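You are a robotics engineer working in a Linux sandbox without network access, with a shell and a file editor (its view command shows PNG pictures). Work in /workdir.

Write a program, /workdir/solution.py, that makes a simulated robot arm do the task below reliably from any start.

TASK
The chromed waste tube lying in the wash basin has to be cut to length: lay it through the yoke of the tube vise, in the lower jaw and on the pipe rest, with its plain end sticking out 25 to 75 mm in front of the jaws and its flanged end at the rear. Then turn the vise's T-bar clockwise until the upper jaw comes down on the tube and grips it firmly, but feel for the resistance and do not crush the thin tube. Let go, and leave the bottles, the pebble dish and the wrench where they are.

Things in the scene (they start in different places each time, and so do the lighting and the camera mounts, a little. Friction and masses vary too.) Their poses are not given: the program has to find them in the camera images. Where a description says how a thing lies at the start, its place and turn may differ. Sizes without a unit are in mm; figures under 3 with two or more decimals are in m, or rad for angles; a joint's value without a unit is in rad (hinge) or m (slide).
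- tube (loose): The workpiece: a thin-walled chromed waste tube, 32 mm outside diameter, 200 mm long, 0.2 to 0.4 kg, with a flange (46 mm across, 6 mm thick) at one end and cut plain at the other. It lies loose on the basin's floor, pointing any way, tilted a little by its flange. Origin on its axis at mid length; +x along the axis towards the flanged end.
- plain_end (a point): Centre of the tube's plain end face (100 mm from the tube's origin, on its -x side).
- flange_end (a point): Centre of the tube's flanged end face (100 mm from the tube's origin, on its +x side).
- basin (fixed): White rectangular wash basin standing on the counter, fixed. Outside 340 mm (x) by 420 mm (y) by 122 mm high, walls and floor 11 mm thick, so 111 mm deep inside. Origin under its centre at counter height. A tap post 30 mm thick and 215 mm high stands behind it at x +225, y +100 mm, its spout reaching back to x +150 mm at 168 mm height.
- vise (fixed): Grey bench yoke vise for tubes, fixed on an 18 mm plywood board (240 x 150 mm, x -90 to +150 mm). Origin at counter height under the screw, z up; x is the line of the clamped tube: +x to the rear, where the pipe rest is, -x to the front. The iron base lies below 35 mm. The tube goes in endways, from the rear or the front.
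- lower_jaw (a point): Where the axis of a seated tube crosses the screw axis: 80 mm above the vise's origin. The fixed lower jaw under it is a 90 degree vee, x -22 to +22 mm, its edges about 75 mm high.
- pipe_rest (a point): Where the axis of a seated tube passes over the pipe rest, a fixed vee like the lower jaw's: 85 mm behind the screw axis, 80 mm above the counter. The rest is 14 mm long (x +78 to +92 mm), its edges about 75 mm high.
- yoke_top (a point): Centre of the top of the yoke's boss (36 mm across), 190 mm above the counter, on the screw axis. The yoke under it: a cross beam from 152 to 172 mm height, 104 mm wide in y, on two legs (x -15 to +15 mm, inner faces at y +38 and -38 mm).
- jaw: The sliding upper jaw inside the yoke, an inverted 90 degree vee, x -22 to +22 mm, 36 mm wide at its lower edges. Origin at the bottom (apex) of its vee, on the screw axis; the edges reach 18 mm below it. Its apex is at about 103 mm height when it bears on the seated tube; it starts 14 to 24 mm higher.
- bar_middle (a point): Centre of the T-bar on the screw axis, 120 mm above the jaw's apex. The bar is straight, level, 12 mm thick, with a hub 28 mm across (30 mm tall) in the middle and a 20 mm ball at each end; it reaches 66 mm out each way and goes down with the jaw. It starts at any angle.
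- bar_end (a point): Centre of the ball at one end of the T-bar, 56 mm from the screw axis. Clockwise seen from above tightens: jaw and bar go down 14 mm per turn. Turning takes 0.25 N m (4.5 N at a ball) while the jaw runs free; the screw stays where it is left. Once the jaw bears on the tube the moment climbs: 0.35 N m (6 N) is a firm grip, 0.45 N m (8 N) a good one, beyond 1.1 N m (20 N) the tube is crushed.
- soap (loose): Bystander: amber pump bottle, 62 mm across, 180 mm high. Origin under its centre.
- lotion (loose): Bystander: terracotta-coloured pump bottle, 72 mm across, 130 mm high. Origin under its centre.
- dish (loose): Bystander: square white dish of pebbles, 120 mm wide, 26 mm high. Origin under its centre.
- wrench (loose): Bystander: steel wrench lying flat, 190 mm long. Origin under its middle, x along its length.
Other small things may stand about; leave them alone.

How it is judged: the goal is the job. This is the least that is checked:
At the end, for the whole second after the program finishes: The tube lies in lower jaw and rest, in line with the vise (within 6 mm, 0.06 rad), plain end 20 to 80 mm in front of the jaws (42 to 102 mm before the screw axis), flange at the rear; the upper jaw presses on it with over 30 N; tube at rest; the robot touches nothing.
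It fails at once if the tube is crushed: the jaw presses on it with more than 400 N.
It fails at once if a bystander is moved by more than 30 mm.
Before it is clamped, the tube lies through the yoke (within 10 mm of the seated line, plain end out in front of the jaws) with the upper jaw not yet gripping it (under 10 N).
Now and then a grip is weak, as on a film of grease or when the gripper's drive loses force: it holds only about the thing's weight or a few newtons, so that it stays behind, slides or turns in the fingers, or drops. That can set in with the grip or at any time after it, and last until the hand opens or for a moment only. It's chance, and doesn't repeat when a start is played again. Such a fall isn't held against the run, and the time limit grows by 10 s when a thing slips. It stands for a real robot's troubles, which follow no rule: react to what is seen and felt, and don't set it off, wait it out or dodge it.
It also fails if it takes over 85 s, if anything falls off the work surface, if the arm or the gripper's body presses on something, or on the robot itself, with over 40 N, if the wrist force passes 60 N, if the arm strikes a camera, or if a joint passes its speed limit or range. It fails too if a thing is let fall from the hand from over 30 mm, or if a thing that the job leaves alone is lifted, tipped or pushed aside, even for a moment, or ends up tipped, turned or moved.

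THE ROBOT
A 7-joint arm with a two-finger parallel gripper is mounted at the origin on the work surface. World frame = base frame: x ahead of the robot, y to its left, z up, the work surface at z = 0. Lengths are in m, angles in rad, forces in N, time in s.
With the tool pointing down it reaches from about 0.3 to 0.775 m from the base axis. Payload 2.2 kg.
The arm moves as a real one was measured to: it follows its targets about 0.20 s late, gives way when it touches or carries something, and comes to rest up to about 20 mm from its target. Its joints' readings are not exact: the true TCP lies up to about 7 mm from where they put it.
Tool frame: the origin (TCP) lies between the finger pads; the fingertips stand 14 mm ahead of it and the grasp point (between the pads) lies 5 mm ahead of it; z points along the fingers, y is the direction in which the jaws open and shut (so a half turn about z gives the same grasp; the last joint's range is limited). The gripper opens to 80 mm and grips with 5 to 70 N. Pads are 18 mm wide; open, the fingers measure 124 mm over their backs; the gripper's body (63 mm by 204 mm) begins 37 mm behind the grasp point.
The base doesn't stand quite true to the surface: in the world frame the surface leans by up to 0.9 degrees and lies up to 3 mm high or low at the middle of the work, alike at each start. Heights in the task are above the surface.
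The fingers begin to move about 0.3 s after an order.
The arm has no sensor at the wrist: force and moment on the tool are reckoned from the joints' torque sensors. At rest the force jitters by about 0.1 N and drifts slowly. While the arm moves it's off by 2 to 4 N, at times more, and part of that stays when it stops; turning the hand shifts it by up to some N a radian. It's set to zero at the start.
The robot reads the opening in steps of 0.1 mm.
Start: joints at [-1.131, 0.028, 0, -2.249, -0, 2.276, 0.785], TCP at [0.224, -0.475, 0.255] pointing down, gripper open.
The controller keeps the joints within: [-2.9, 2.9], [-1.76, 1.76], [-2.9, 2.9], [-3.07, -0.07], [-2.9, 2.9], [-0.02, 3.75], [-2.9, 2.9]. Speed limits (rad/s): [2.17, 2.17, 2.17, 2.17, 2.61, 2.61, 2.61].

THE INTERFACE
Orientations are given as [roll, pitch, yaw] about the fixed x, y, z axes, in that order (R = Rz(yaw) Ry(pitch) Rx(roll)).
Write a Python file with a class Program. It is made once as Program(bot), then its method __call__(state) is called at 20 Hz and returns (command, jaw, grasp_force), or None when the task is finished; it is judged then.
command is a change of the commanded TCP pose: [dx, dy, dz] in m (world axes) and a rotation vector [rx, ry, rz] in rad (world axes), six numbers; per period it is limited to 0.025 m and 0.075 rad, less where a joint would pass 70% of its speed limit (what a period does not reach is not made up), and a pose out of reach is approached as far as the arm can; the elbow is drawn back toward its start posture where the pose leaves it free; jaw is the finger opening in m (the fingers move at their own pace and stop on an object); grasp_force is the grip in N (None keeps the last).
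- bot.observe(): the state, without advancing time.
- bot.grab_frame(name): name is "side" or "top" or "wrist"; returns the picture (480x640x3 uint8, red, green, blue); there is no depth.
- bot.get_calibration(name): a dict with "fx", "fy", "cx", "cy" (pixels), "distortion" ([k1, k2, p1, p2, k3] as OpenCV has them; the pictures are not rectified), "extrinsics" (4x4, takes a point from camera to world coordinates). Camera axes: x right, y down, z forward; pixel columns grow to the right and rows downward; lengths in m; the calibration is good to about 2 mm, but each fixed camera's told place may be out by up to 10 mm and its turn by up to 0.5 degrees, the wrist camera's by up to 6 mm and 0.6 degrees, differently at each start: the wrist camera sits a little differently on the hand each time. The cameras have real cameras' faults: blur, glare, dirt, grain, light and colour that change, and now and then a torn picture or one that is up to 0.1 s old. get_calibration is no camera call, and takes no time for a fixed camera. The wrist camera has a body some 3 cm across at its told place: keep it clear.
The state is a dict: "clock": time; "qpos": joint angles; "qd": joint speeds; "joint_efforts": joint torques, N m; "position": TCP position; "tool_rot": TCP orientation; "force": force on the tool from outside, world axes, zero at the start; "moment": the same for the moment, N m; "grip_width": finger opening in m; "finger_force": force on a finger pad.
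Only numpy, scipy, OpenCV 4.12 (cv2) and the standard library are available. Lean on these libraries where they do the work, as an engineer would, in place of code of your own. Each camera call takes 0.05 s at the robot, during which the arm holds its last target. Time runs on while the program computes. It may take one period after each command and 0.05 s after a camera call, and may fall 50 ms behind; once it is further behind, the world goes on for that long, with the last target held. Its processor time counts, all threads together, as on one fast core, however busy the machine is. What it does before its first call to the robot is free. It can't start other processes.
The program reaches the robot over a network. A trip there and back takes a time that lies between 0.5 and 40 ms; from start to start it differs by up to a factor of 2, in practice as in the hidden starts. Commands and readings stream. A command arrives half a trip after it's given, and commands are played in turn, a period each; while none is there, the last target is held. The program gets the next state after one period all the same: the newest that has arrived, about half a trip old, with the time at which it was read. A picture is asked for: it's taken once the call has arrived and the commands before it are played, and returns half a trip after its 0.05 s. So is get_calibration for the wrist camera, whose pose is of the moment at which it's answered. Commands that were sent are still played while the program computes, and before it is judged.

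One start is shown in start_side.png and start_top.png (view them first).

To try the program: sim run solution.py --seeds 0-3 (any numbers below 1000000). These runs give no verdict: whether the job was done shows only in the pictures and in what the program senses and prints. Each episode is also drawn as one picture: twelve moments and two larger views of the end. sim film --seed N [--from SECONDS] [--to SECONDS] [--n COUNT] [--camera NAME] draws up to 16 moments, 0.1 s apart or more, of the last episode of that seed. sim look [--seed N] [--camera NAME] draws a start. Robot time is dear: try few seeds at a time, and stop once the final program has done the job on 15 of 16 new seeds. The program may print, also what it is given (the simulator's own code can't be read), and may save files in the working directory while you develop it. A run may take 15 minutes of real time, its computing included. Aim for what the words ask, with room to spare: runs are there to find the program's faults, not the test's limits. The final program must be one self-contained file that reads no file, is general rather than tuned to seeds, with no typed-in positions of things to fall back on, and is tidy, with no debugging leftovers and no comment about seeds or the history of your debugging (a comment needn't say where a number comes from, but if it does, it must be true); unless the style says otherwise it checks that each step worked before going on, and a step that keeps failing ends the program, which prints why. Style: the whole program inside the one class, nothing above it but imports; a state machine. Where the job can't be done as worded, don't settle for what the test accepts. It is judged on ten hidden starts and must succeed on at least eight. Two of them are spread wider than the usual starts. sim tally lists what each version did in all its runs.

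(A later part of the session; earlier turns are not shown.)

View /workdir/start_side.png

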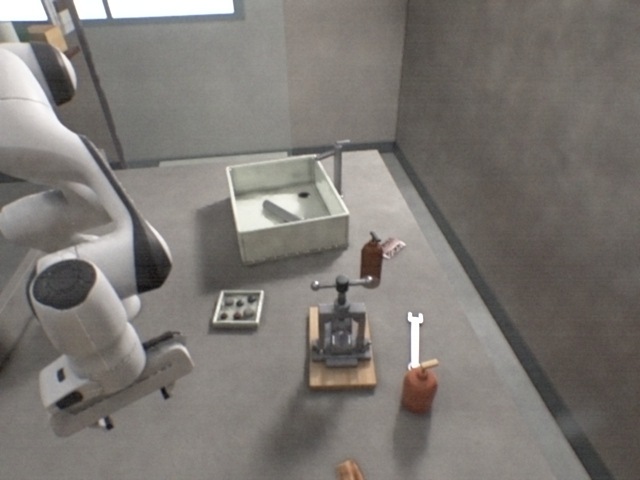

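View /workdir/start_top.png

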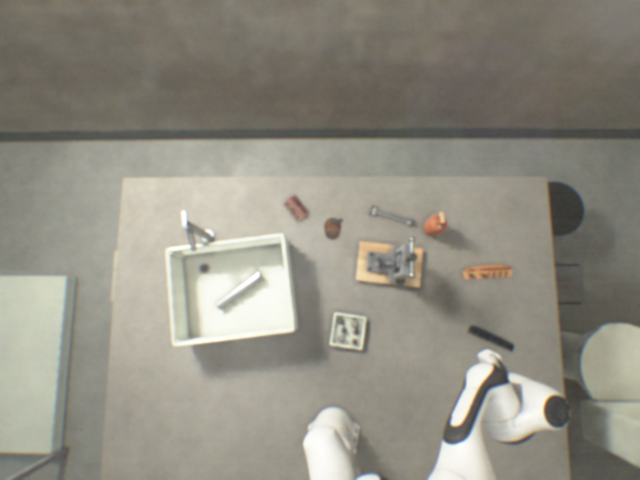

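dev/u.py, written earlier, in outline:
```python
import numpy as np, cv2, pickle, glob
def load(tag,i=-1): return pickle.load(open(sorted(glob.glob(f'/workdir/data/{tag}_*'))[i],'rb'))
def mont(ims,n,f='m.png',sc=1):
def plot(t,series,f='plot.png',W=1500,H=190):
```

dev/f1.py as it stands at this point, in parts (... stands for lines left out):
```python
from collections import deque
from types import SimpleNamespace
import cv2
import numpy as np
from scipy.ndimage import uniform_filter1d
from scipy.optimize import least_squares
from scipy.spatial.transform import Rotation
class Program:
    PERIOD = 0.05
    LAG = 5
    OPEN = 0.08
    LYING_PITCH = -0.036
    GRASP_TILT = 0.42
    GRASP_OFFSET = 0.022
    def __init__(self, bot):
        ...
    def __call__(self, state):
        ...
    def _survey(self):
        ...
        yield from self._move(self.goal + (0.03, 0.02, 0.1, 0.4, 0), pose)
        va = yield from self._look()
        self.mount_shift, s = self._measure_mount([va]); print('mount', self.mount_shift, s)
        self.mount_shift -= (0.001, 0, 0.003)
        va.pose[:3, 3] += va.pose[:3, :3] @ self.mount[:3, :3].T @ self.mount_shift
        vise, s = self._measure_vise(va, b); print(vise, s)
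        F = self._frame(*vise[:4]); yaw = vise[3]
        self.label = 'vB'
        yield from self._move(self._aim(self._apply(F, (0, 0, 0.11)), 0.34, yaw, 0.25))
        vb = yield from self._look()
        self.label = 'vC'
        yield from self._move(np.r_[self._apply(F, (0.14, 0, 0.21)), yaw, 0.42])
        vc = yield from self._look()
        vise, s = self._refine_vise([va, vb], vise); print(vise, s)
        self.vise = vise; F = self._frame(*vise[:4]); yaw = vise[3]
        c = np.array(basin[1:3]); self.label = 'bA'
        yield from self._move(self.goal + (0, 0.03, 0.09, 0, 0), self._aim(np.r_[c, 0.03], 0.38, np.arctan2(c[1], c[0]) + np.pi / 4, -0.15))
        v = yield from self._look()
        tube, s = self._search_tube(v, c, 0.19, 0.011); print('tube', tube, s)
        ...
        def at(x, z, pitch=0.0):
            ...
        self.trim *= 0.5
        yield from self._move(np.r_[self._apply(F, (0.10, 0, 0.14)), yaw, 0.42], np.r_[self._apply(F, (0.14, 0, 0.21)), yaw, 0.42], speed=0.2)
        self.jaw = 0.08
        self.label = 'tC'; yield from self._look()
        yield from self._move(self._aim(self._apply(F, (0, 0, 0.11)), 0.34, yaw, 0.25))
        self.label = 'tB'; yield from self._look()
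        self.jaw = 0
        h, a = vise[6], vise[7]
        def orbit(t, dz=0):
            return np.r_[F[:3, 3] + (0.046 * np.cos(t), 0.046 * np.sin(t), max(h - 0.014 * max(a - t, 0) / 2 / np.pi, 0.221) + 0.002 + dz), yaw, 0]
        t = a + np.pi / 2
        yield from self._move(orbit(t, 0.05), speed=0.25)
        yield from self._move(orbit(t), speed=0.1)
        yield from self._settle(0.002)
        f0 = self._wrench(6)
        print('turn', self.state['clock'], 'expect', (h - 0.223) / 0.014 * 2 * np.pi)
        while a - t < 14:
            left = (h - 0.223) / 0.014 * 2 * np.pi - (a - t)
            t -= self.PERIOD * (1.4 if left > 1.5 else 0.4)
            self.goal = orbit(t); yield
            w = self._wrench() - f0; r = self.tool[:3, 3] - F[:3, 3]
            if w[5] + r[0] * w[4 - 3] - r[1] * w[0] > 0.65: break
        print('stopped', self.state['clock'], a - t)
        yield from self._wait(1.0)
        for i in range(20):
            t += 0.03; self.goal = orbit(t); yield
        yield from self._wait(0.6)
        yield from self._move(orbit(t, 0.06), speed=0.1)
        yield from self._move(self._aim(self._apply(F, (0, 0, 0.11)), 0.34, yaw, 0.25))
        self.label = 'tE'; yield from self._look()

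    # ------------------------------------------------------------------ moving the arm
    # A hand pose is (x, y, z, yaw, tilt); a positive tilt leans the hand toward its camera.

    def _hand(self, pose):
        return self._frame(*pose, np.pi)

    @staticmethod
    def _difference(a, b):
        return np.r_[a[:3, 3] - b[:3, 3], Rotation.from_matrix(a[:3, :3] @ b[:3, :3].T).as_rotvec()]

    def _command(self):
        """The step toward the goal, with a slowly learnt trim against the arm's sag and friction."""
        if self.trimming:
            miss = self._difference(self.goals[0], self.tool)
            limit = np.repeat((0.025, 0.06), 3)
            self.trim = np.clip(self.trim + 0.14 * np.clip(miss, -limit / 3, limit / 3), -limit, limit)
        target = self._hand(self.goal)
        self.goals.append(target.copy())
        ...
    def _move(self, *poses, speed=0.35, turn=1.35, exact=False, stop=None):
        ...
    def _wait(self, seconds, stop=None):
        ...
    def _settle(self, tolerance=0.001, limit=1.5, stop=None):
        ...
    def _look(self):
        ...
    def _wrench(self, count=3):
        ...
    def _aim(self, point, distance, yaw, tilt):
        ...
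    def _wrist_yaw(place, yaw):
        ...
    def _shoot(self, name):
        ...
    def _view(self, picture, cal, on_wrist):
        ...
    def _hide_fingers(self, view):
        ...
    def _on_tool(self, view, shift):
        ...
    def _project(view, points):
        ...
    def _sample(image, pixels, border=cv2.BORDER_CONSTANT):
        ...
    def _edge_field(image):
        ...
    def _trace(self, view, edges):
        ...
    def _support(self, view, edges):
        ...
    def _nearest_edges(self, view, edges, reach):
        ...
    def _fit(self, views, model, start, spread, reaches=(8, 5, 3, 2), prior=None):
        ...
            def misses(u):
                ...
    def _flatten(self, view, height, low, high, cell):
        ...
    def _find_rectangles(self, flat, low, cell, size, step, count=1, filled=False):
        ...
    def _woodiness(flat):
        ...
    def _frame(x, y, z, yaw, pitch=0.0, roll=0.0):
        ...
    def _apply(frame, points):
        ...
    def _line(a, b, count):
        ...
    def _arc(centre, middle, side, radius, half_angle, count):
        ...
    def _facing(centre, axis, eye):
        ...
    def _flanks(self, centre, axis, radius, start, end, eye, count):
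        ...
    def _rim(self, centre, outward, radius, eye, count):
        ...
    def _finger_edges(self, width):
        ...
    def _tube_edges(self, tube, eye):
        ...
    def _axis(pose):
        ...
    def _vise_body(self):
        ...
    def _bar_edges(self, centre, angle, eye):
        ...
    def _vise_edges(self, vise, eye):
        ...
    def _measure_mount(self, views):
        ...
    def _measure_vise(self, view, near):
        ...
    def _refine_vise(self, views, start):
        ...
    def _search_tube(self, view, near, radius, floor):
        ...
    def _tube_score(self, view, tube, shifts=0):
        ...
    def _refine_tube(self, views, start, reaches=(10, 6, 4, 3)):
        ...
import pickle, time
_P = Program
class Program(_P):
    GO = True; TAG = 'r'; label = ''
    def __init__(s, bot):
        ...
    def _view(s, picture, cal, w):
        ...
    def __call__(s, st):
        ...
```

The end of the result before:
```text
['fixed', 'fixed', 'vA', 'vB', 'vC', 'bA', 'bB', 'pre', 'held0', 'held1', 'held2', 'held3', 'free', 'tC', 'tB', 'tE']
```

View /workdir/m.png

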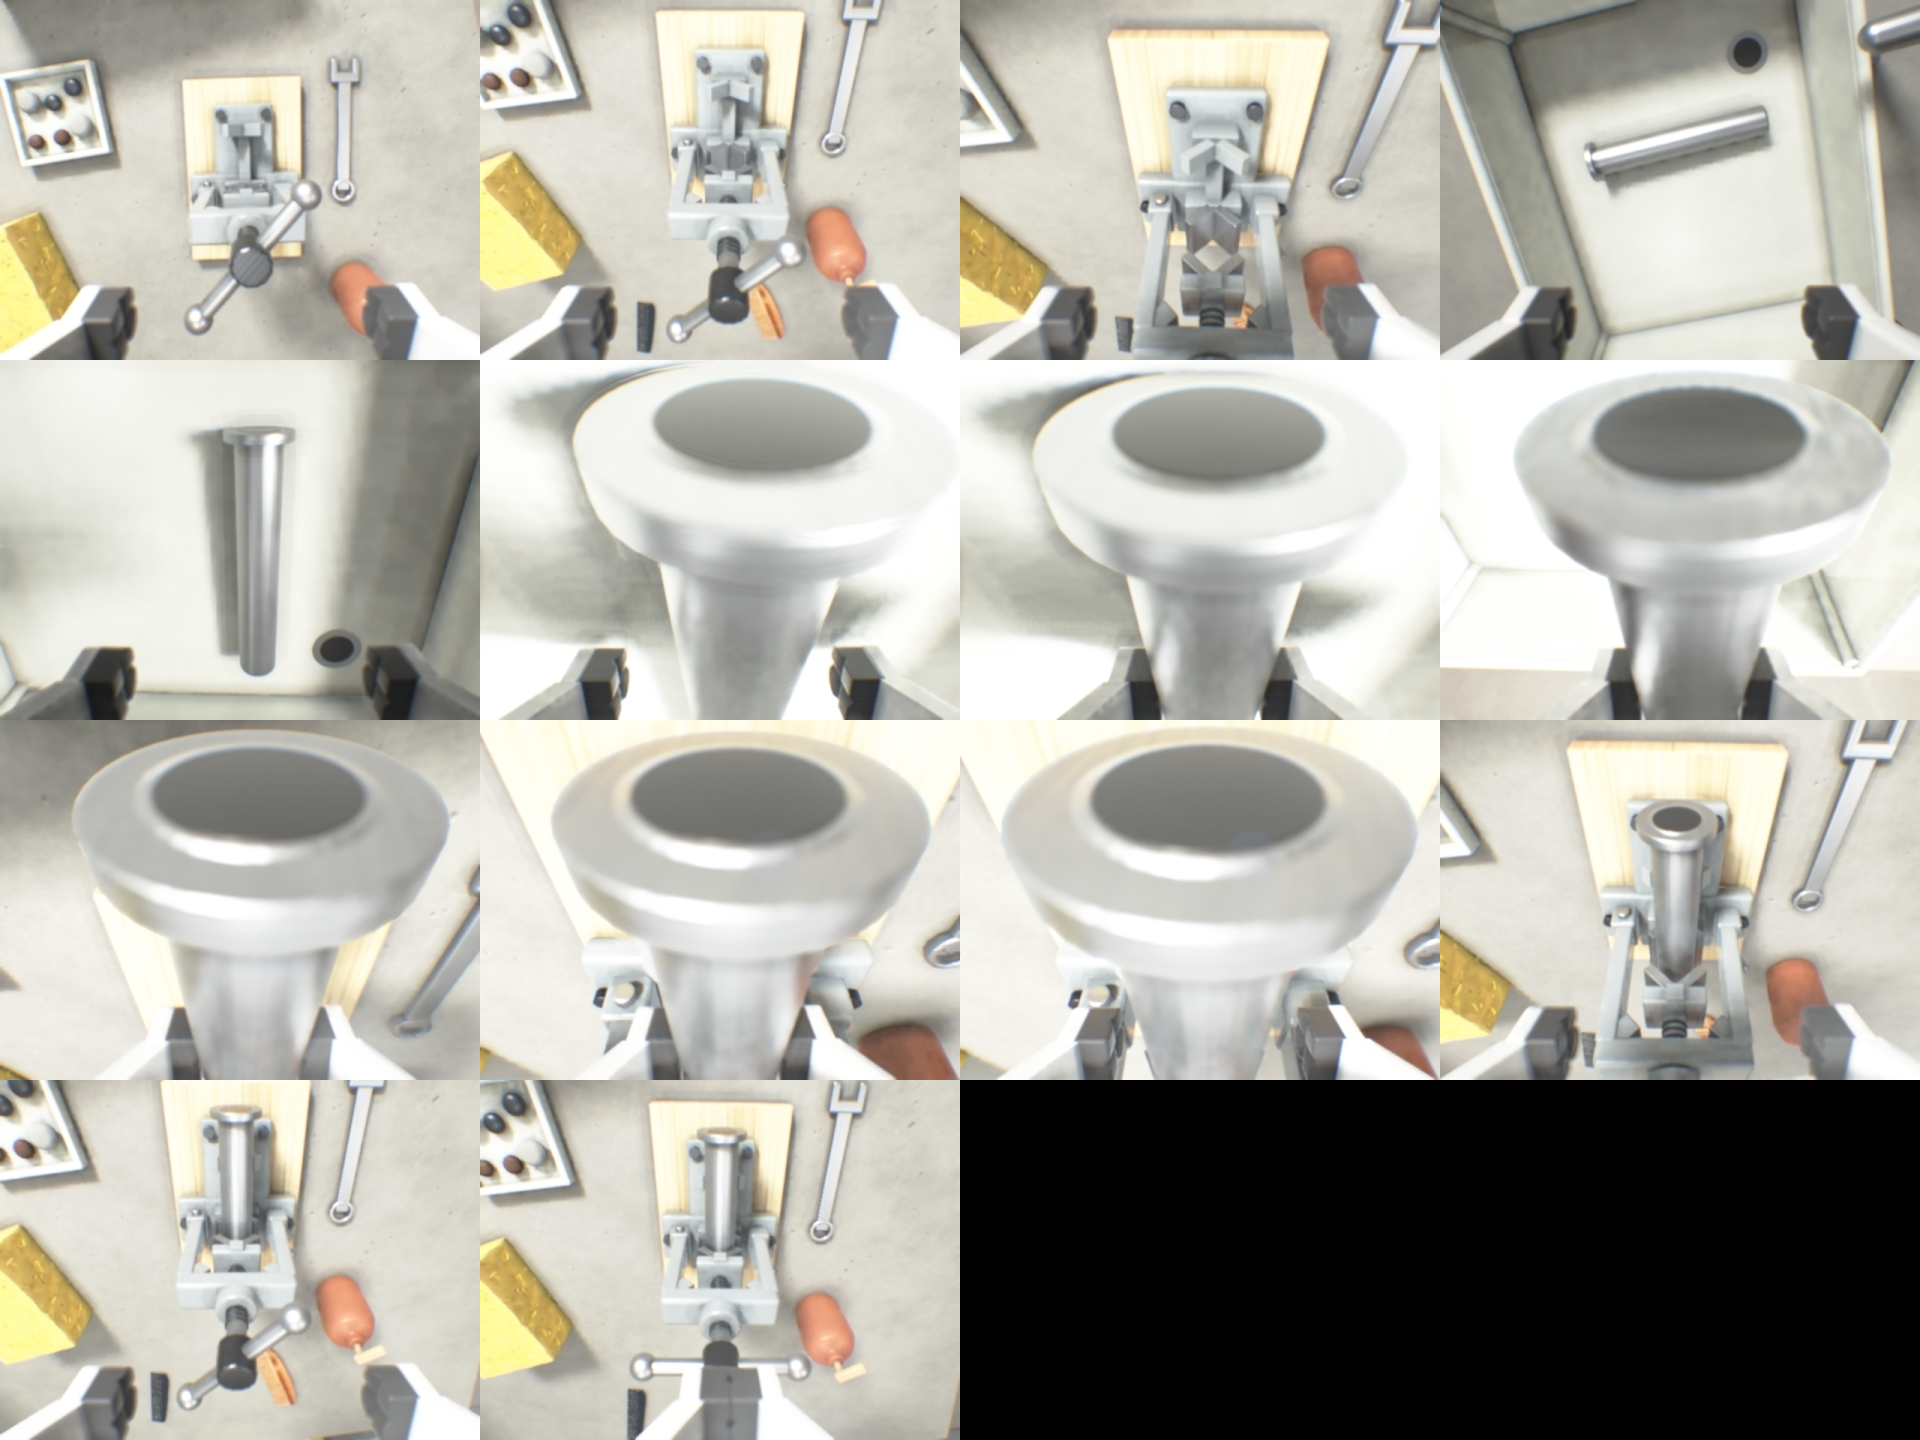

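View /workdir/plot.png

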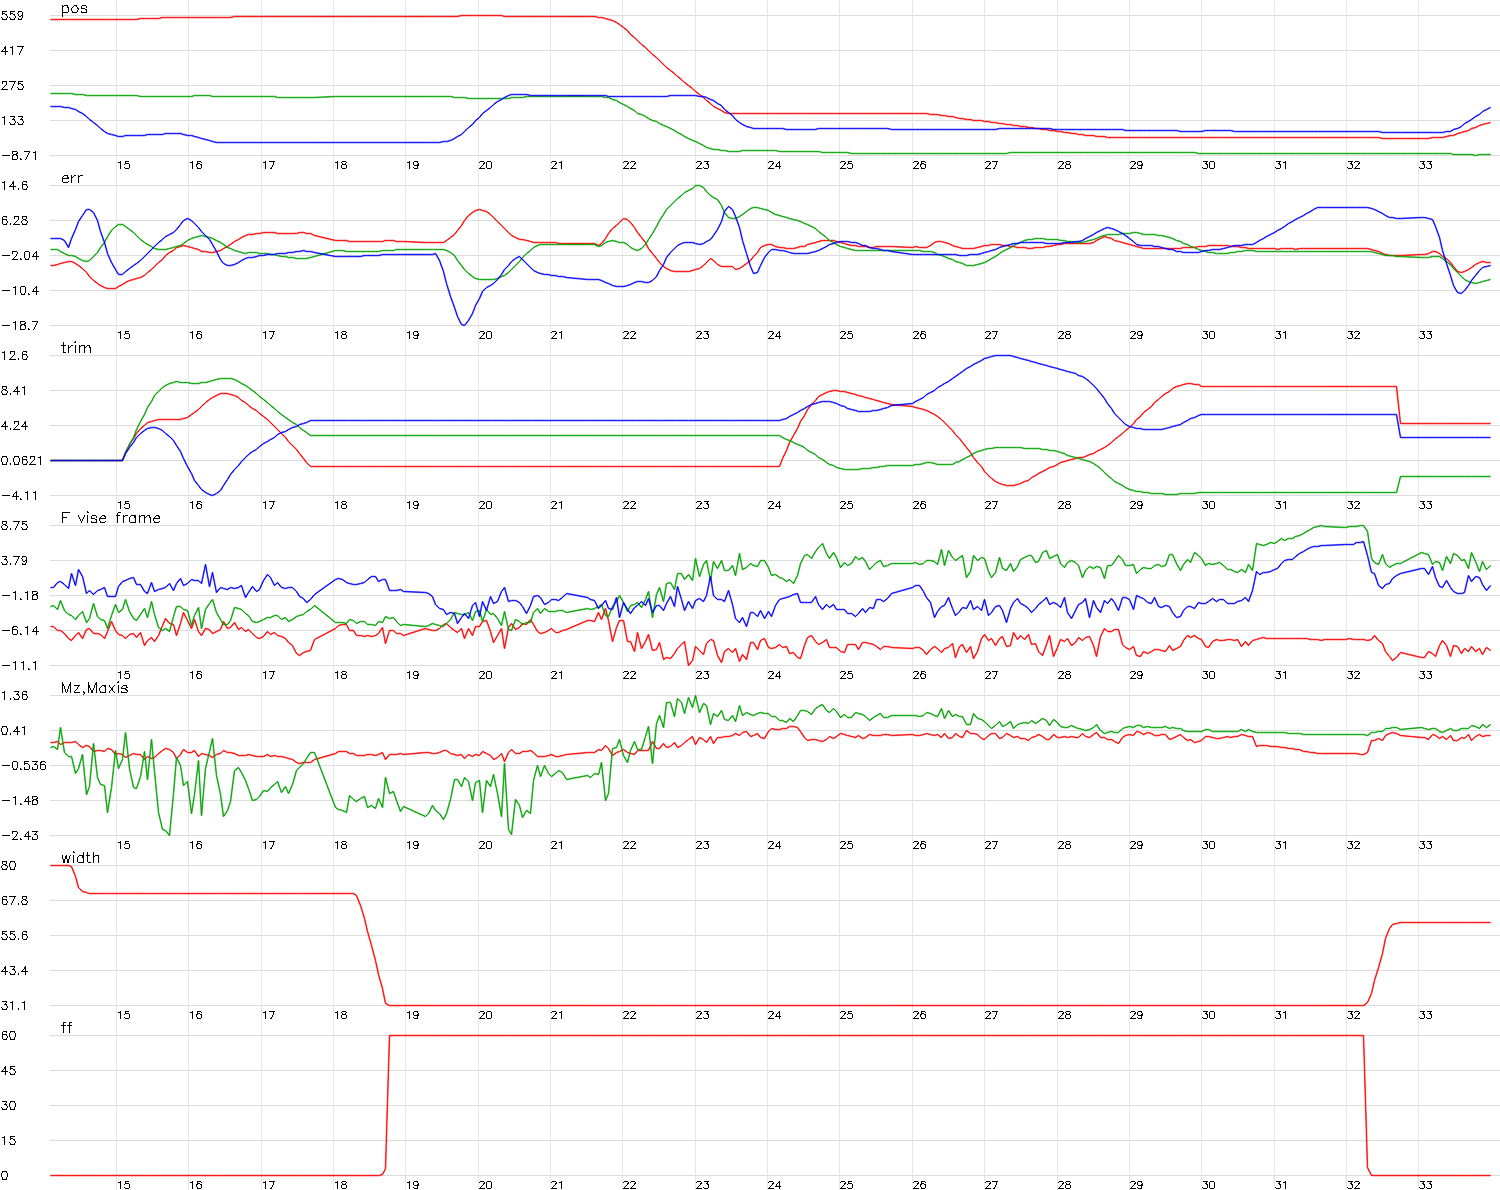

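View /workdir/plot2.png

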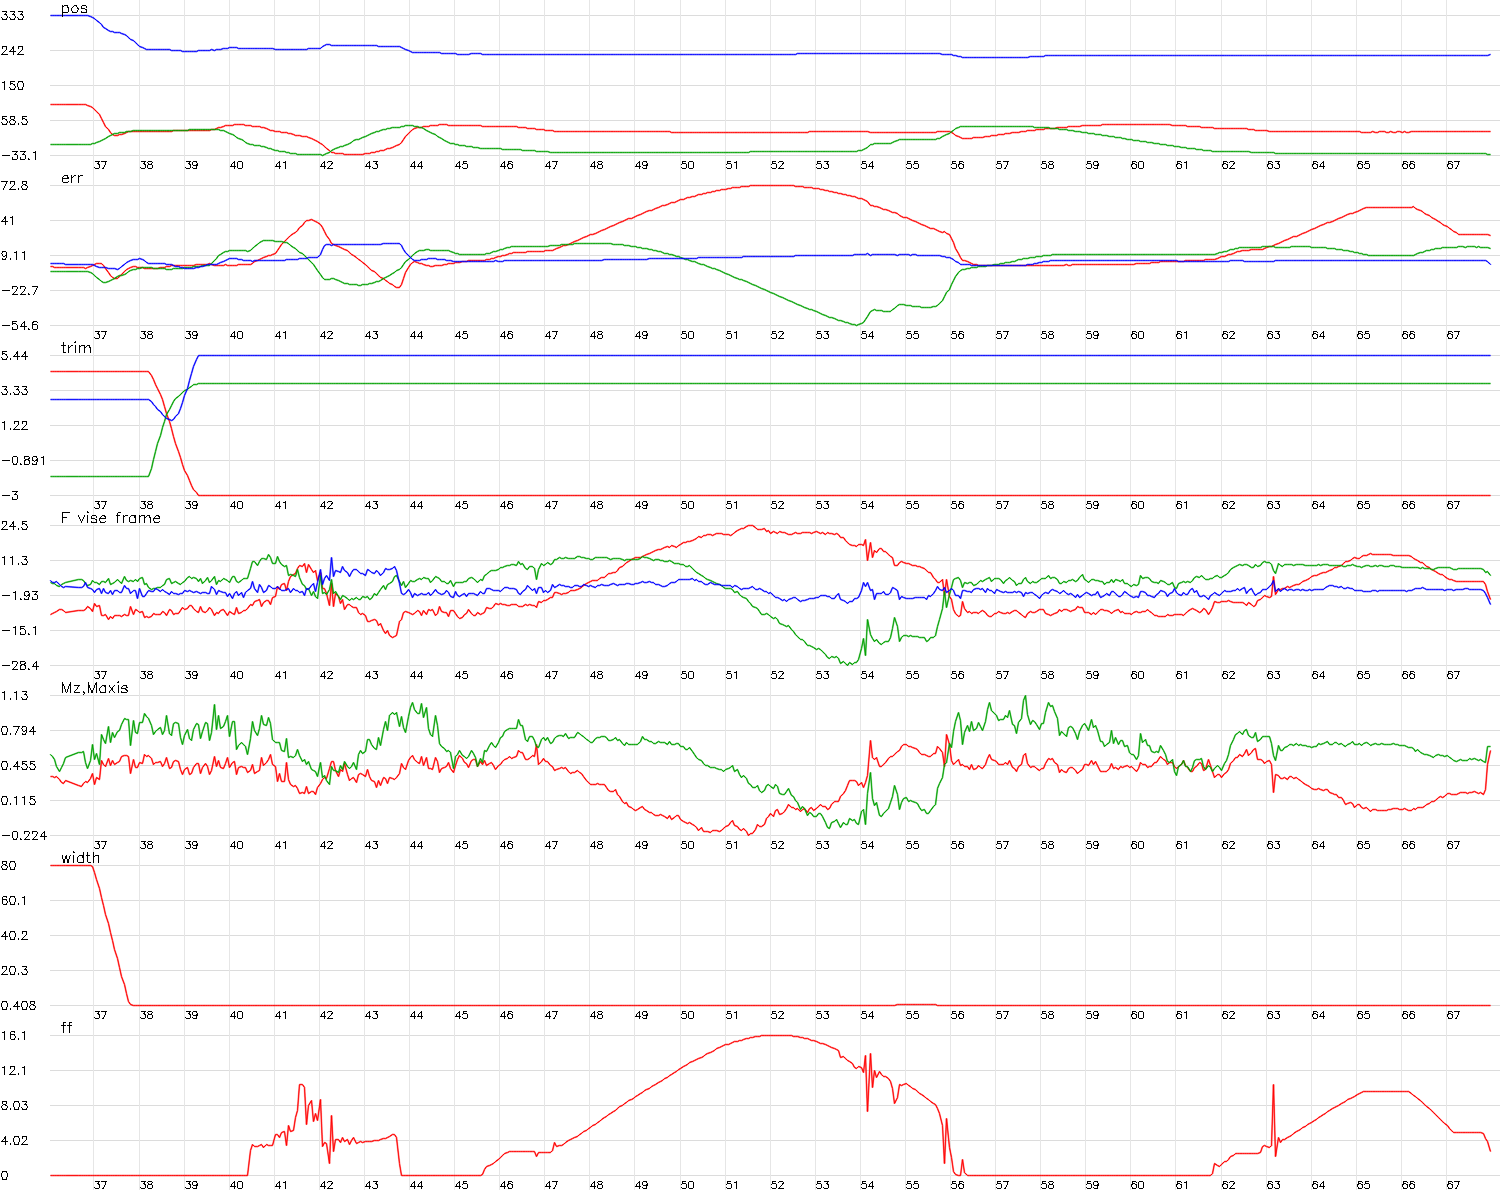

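```bash
cd /workdir/dev; python3 - <<'E'
s=open('flow1.txt').read()
a=s.index("        h, a = vise[6]"); 
s=s[:a]+'''        h, a = vise[6], vise[7]
        C = self._apply(self._frame(*vise[:6]), (0, 0, h)); RAD = 0.046
        def orbit(t, dz=0):
            return np.r_[C + (RAD * np.cos(t), RAD * np.sin(t), -min(0.014 * max(a - t, 0) / 2 / np.pi, h - 0.221) - 0.001 + dz), yaw, 0]
        t = a + np.pi / 2
        yield from self._move(orbit(t, 0.05), speed=0.25)
        yield from self._move(orbit(t), speed=0.1)
        yield from self._settle(0.002)
        f0 = self._wrench(6); self.f0 = f0
        print('turn', self.state['clock'], 'expect', (h - 0.223) / 0.014 * 2 * np.pi)
        lead = 0.012; rho = 0; dz = 0; hist = deque([t] * 5, maxlen=5); t0 = self.state['clock']
        while a - t < 14 and self.state['clock'] < t0 + 22:
            r = self.tool[:3, 3] - C
            t += (np.arctan2(r[1], r[0]) - t + np.pi) % (2 * np.pi) - np.pi
            rate = (hist[0] - t) / 0.25; hist.append(t)
            lead = np.clip(lead + np.clip(0.0012 * (1.0 - rate), -0.001, 0.0007), 0.005, 0.045)
            er = RAD - np.hypot(*r[:2]); rho = np.clip(rho + 0.08 * er, -0.012, 0.012)
            g = orbit(t); dz = np.clip(dz + 0.1 * (g[2] - self.tool[2, 3]), -0.012, 0.012)
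            u = np.array([np.cos(t), np.sin(t)]); tg = np.array([u[1], -u[0]])
            g[:2] += lead * tg + (0.7 * er + rho - lead * 0.15 * max(rate, 0)) * u; g[2] += dz
            self.goal = g; yield
            w = self._wrench(4) - f0; r = self.tool[:3, 3] - C
            m = w[5] + r[0] * w[1] - r[1] * w[0]
            self.dbg = (a - t, rate, lead, er, m, dz, rho)
            if m > 0.62: break
        print('stopped', self.state['clock'], a - t)
        yield from self._wait(1.0)
        yield from self._move(orbit(t + 0.35), speed=0.08)
        yield from self._wait(0.6)
        print('zero', self._wrench(4) - f0)
        yield from self._move(orbit(t + 0.35, 0.06), speed=0.1)
        self.jaw = 0.08
        yield from self._move(self._aim(self._apply(F, (0, 0, 0.11)), 0.34, yaw, 0.25))
        self.label = 'tE'; yield from self._look()

'''
s=s.replace('''        self.label = 'vB'
        yield from self._move(self._aim(self._apply(F, (0, 0, 0.11)), 0.34, yaw, 0.25))
        vb = yield from self._look()
''','').replace("yield from self._move(np.r_[self._apply(F, (0.14, 0, 0.21)), yaw, 0.42])\n        vc","yield from self._move(np.r_[self._apply(F, (0.12, 0, 0.31)), yaw, 0.2], np.r_[self._apply(F, (0.14, 0, 0.21)), yaw, 0.42])\n        vc").replace("[va, vb]","[va, vc]")
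open('flow1.txt','w').write(s)
E
cat head.txt flow1.txt motion.txt vis.txt hook.txt > f1.py; cd ..; sim run dev/f1.py --seeds 1-3
cd dev; cat > plt.py <<'E'
from u import *; import sys
d=load(sys.argv[1],int(sys.argv[2])); L=[l for l in d['log'] if l['dbg'] is not None]; D=np.array([l['dbg'] for l in L]); n=np.nonzero(np.abs(np.diff(D,axis=0)).sum(1))[0][-1]+25; L=L[:n]; D=D[:n]; t=np.array([l['clock'] for l in L])
plot(t,[('turned',D[:,0]),('rate',D[:,1]),('lead',D[:,2]*1e3),('er,dz,rho',D[:,[3,5,6]]*1e3),('m',D[:,4]),('ff',[l['finger_force'] for l in L])],H=150,f=sys.argv[3] if len(sys.argv)>3 else 'plot.png')
E
python3 plt.py r -1;  python3 plt.py r -2 plot2.png
```

View /workdir/plot.png

View /workdir/plot2.png

```text
seed 1: ran (51.76 s, 1.49 s of it while the program computed)
  peaks (forces smoothed over 0.04 s; joint_speed as a share of its limit): {'wrist_N': 14.26, 'joint_speed': 0.61}
  printed:
    (np.float32(0.8675578), np.float64(0.53), np.float64(0.39), np.float64(3.0892327760299634)) (np.float32(0.7482748), np.float64(0.52), np.float64(-0.18499999999999994), np.float64(1.8151424220741028))
    [0.0] _survey
    mount [0.0028 0.0039 0.0045] 0.8713988800221142
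    [ 0.5392 -0.2455 -0.0053  1.7959  0.0007 -0.0032  0.2396  0.3079] 0.5591600052833754
    [ 0.5395 -0.2432 -0.0046  1.8045  0.0061  0.0003  0.2449  0.3213] 0.3757950615556384
    tube [ 0.5412  0.3234  0.0305  0.1601 -0.0361] 0.5307353128287473
    tube [ 0.5394  0.3261  0.0317  0.1693 -0.0397] 0.7474210796918764
    w 0.031008 59.99801779165864
    inserted True 26.3
    seat [ 0.0605 -0.0044  0.0795]
    turn 37.4333 expect 9.812578332909553
    stopped 46.0333 6.056400418252021
    zero [ 1.226  -0.6467  2.6401  0.1436 -0.0208 -0.1011]
seed 2: ran (54.73 s, 1.54 s of it while the program computed)
  peaks (forces smoothed over 0.04 s; joint_speed as a share of its limit): {'wrist_N': 18.1, 'joint_speed': 0.7}
  printed:
    (np.float32(0.8381025), np.float64(0.54), np.float64(0.30500000000000005), np.float64(2.9321531433504737)) (np.float32(0.6672389), np.float64(0.47000000000000003), np.float64(-0.21499999999999997), np.float64(1.3264502315156905))
    [0.0] _survey
    mount [ 0.0047 -0.0006  0.0035] 0.8185862696614952
    [ 0.461  -0.2589 -0.007   1.3116  0.0002 -0.004   0.2403  2.5079] 0.736432353035808
    [ 0.461  -0.2583 -0.0071  1.3064  0.0032 -0.0011  0.2452  2.5028] 0.5468630999950327
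    tube [ 0.5343  0.3197  0.0312 -2.425  -0.0358] 0.5936837325234001
    tube [ 0.536   0.3189  0.0352 -2.4139 -0.0333] 0.45762078383388016
    w 0.031143999999999998 59.65871974825859
    inserted True 27.9667
    seat [ 0.0597 -0.0005  0.0871]
    turn 38.2 expect 9.977761999021169
    stopped 49.15 8.374553267861259
    zero [-0.311   1.7659 -1.6543 -0.0687  0.1229  0.1276]
seed 3: ran (24.96 s, 1.43 s of it while the program computed)
  peaks (forces smoothed over 0.04 s; joint_speed as a share of its limit): {'wrist_N': 15.8, 'joint_speed': 0.58}
  printed:
    (np.float32(0.8138461), np.float64(0.525), np.float64(0.29000000000000004), np.float64(3.0892327760299634)) (np.float32(0.6838419), np.float64(0.525), np.float64(-0.29), np.float64(1.6057029118347832))
    [0.0] _survey
    mount [-0.0004 -0.0004  0.0061] 0.7656373067635691
    [ 0.5258 -0.3237 -0.0096  1.5979  0.0028  0.0015  0.2407  2.8001] 0.7463903028656467
    [ 0.5261 -0.3233 -0.0096  1.5986  0.0017  0.0011  0.2409  2.8003] 0.41932600267709974
    tube [ 0.5444  0.2549  0.0321  0.0273 -0.036 ] 0.6938454558368253
    tube [ 0.5437  0.2576  0.0307  0.0342 -0.041 ] 0.7989035383885201
    w 0.031143999999999998 59.990330301225185
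    inserted False 23.6417
seed 1 drawn, picture: /workdir/pics/film_7_1.png
seed 2 drawn, picture: /workdir/pics/film_7_2.png
seed 3 drawn, picture: /workdir/pics/film_7_3.png
3 run
```

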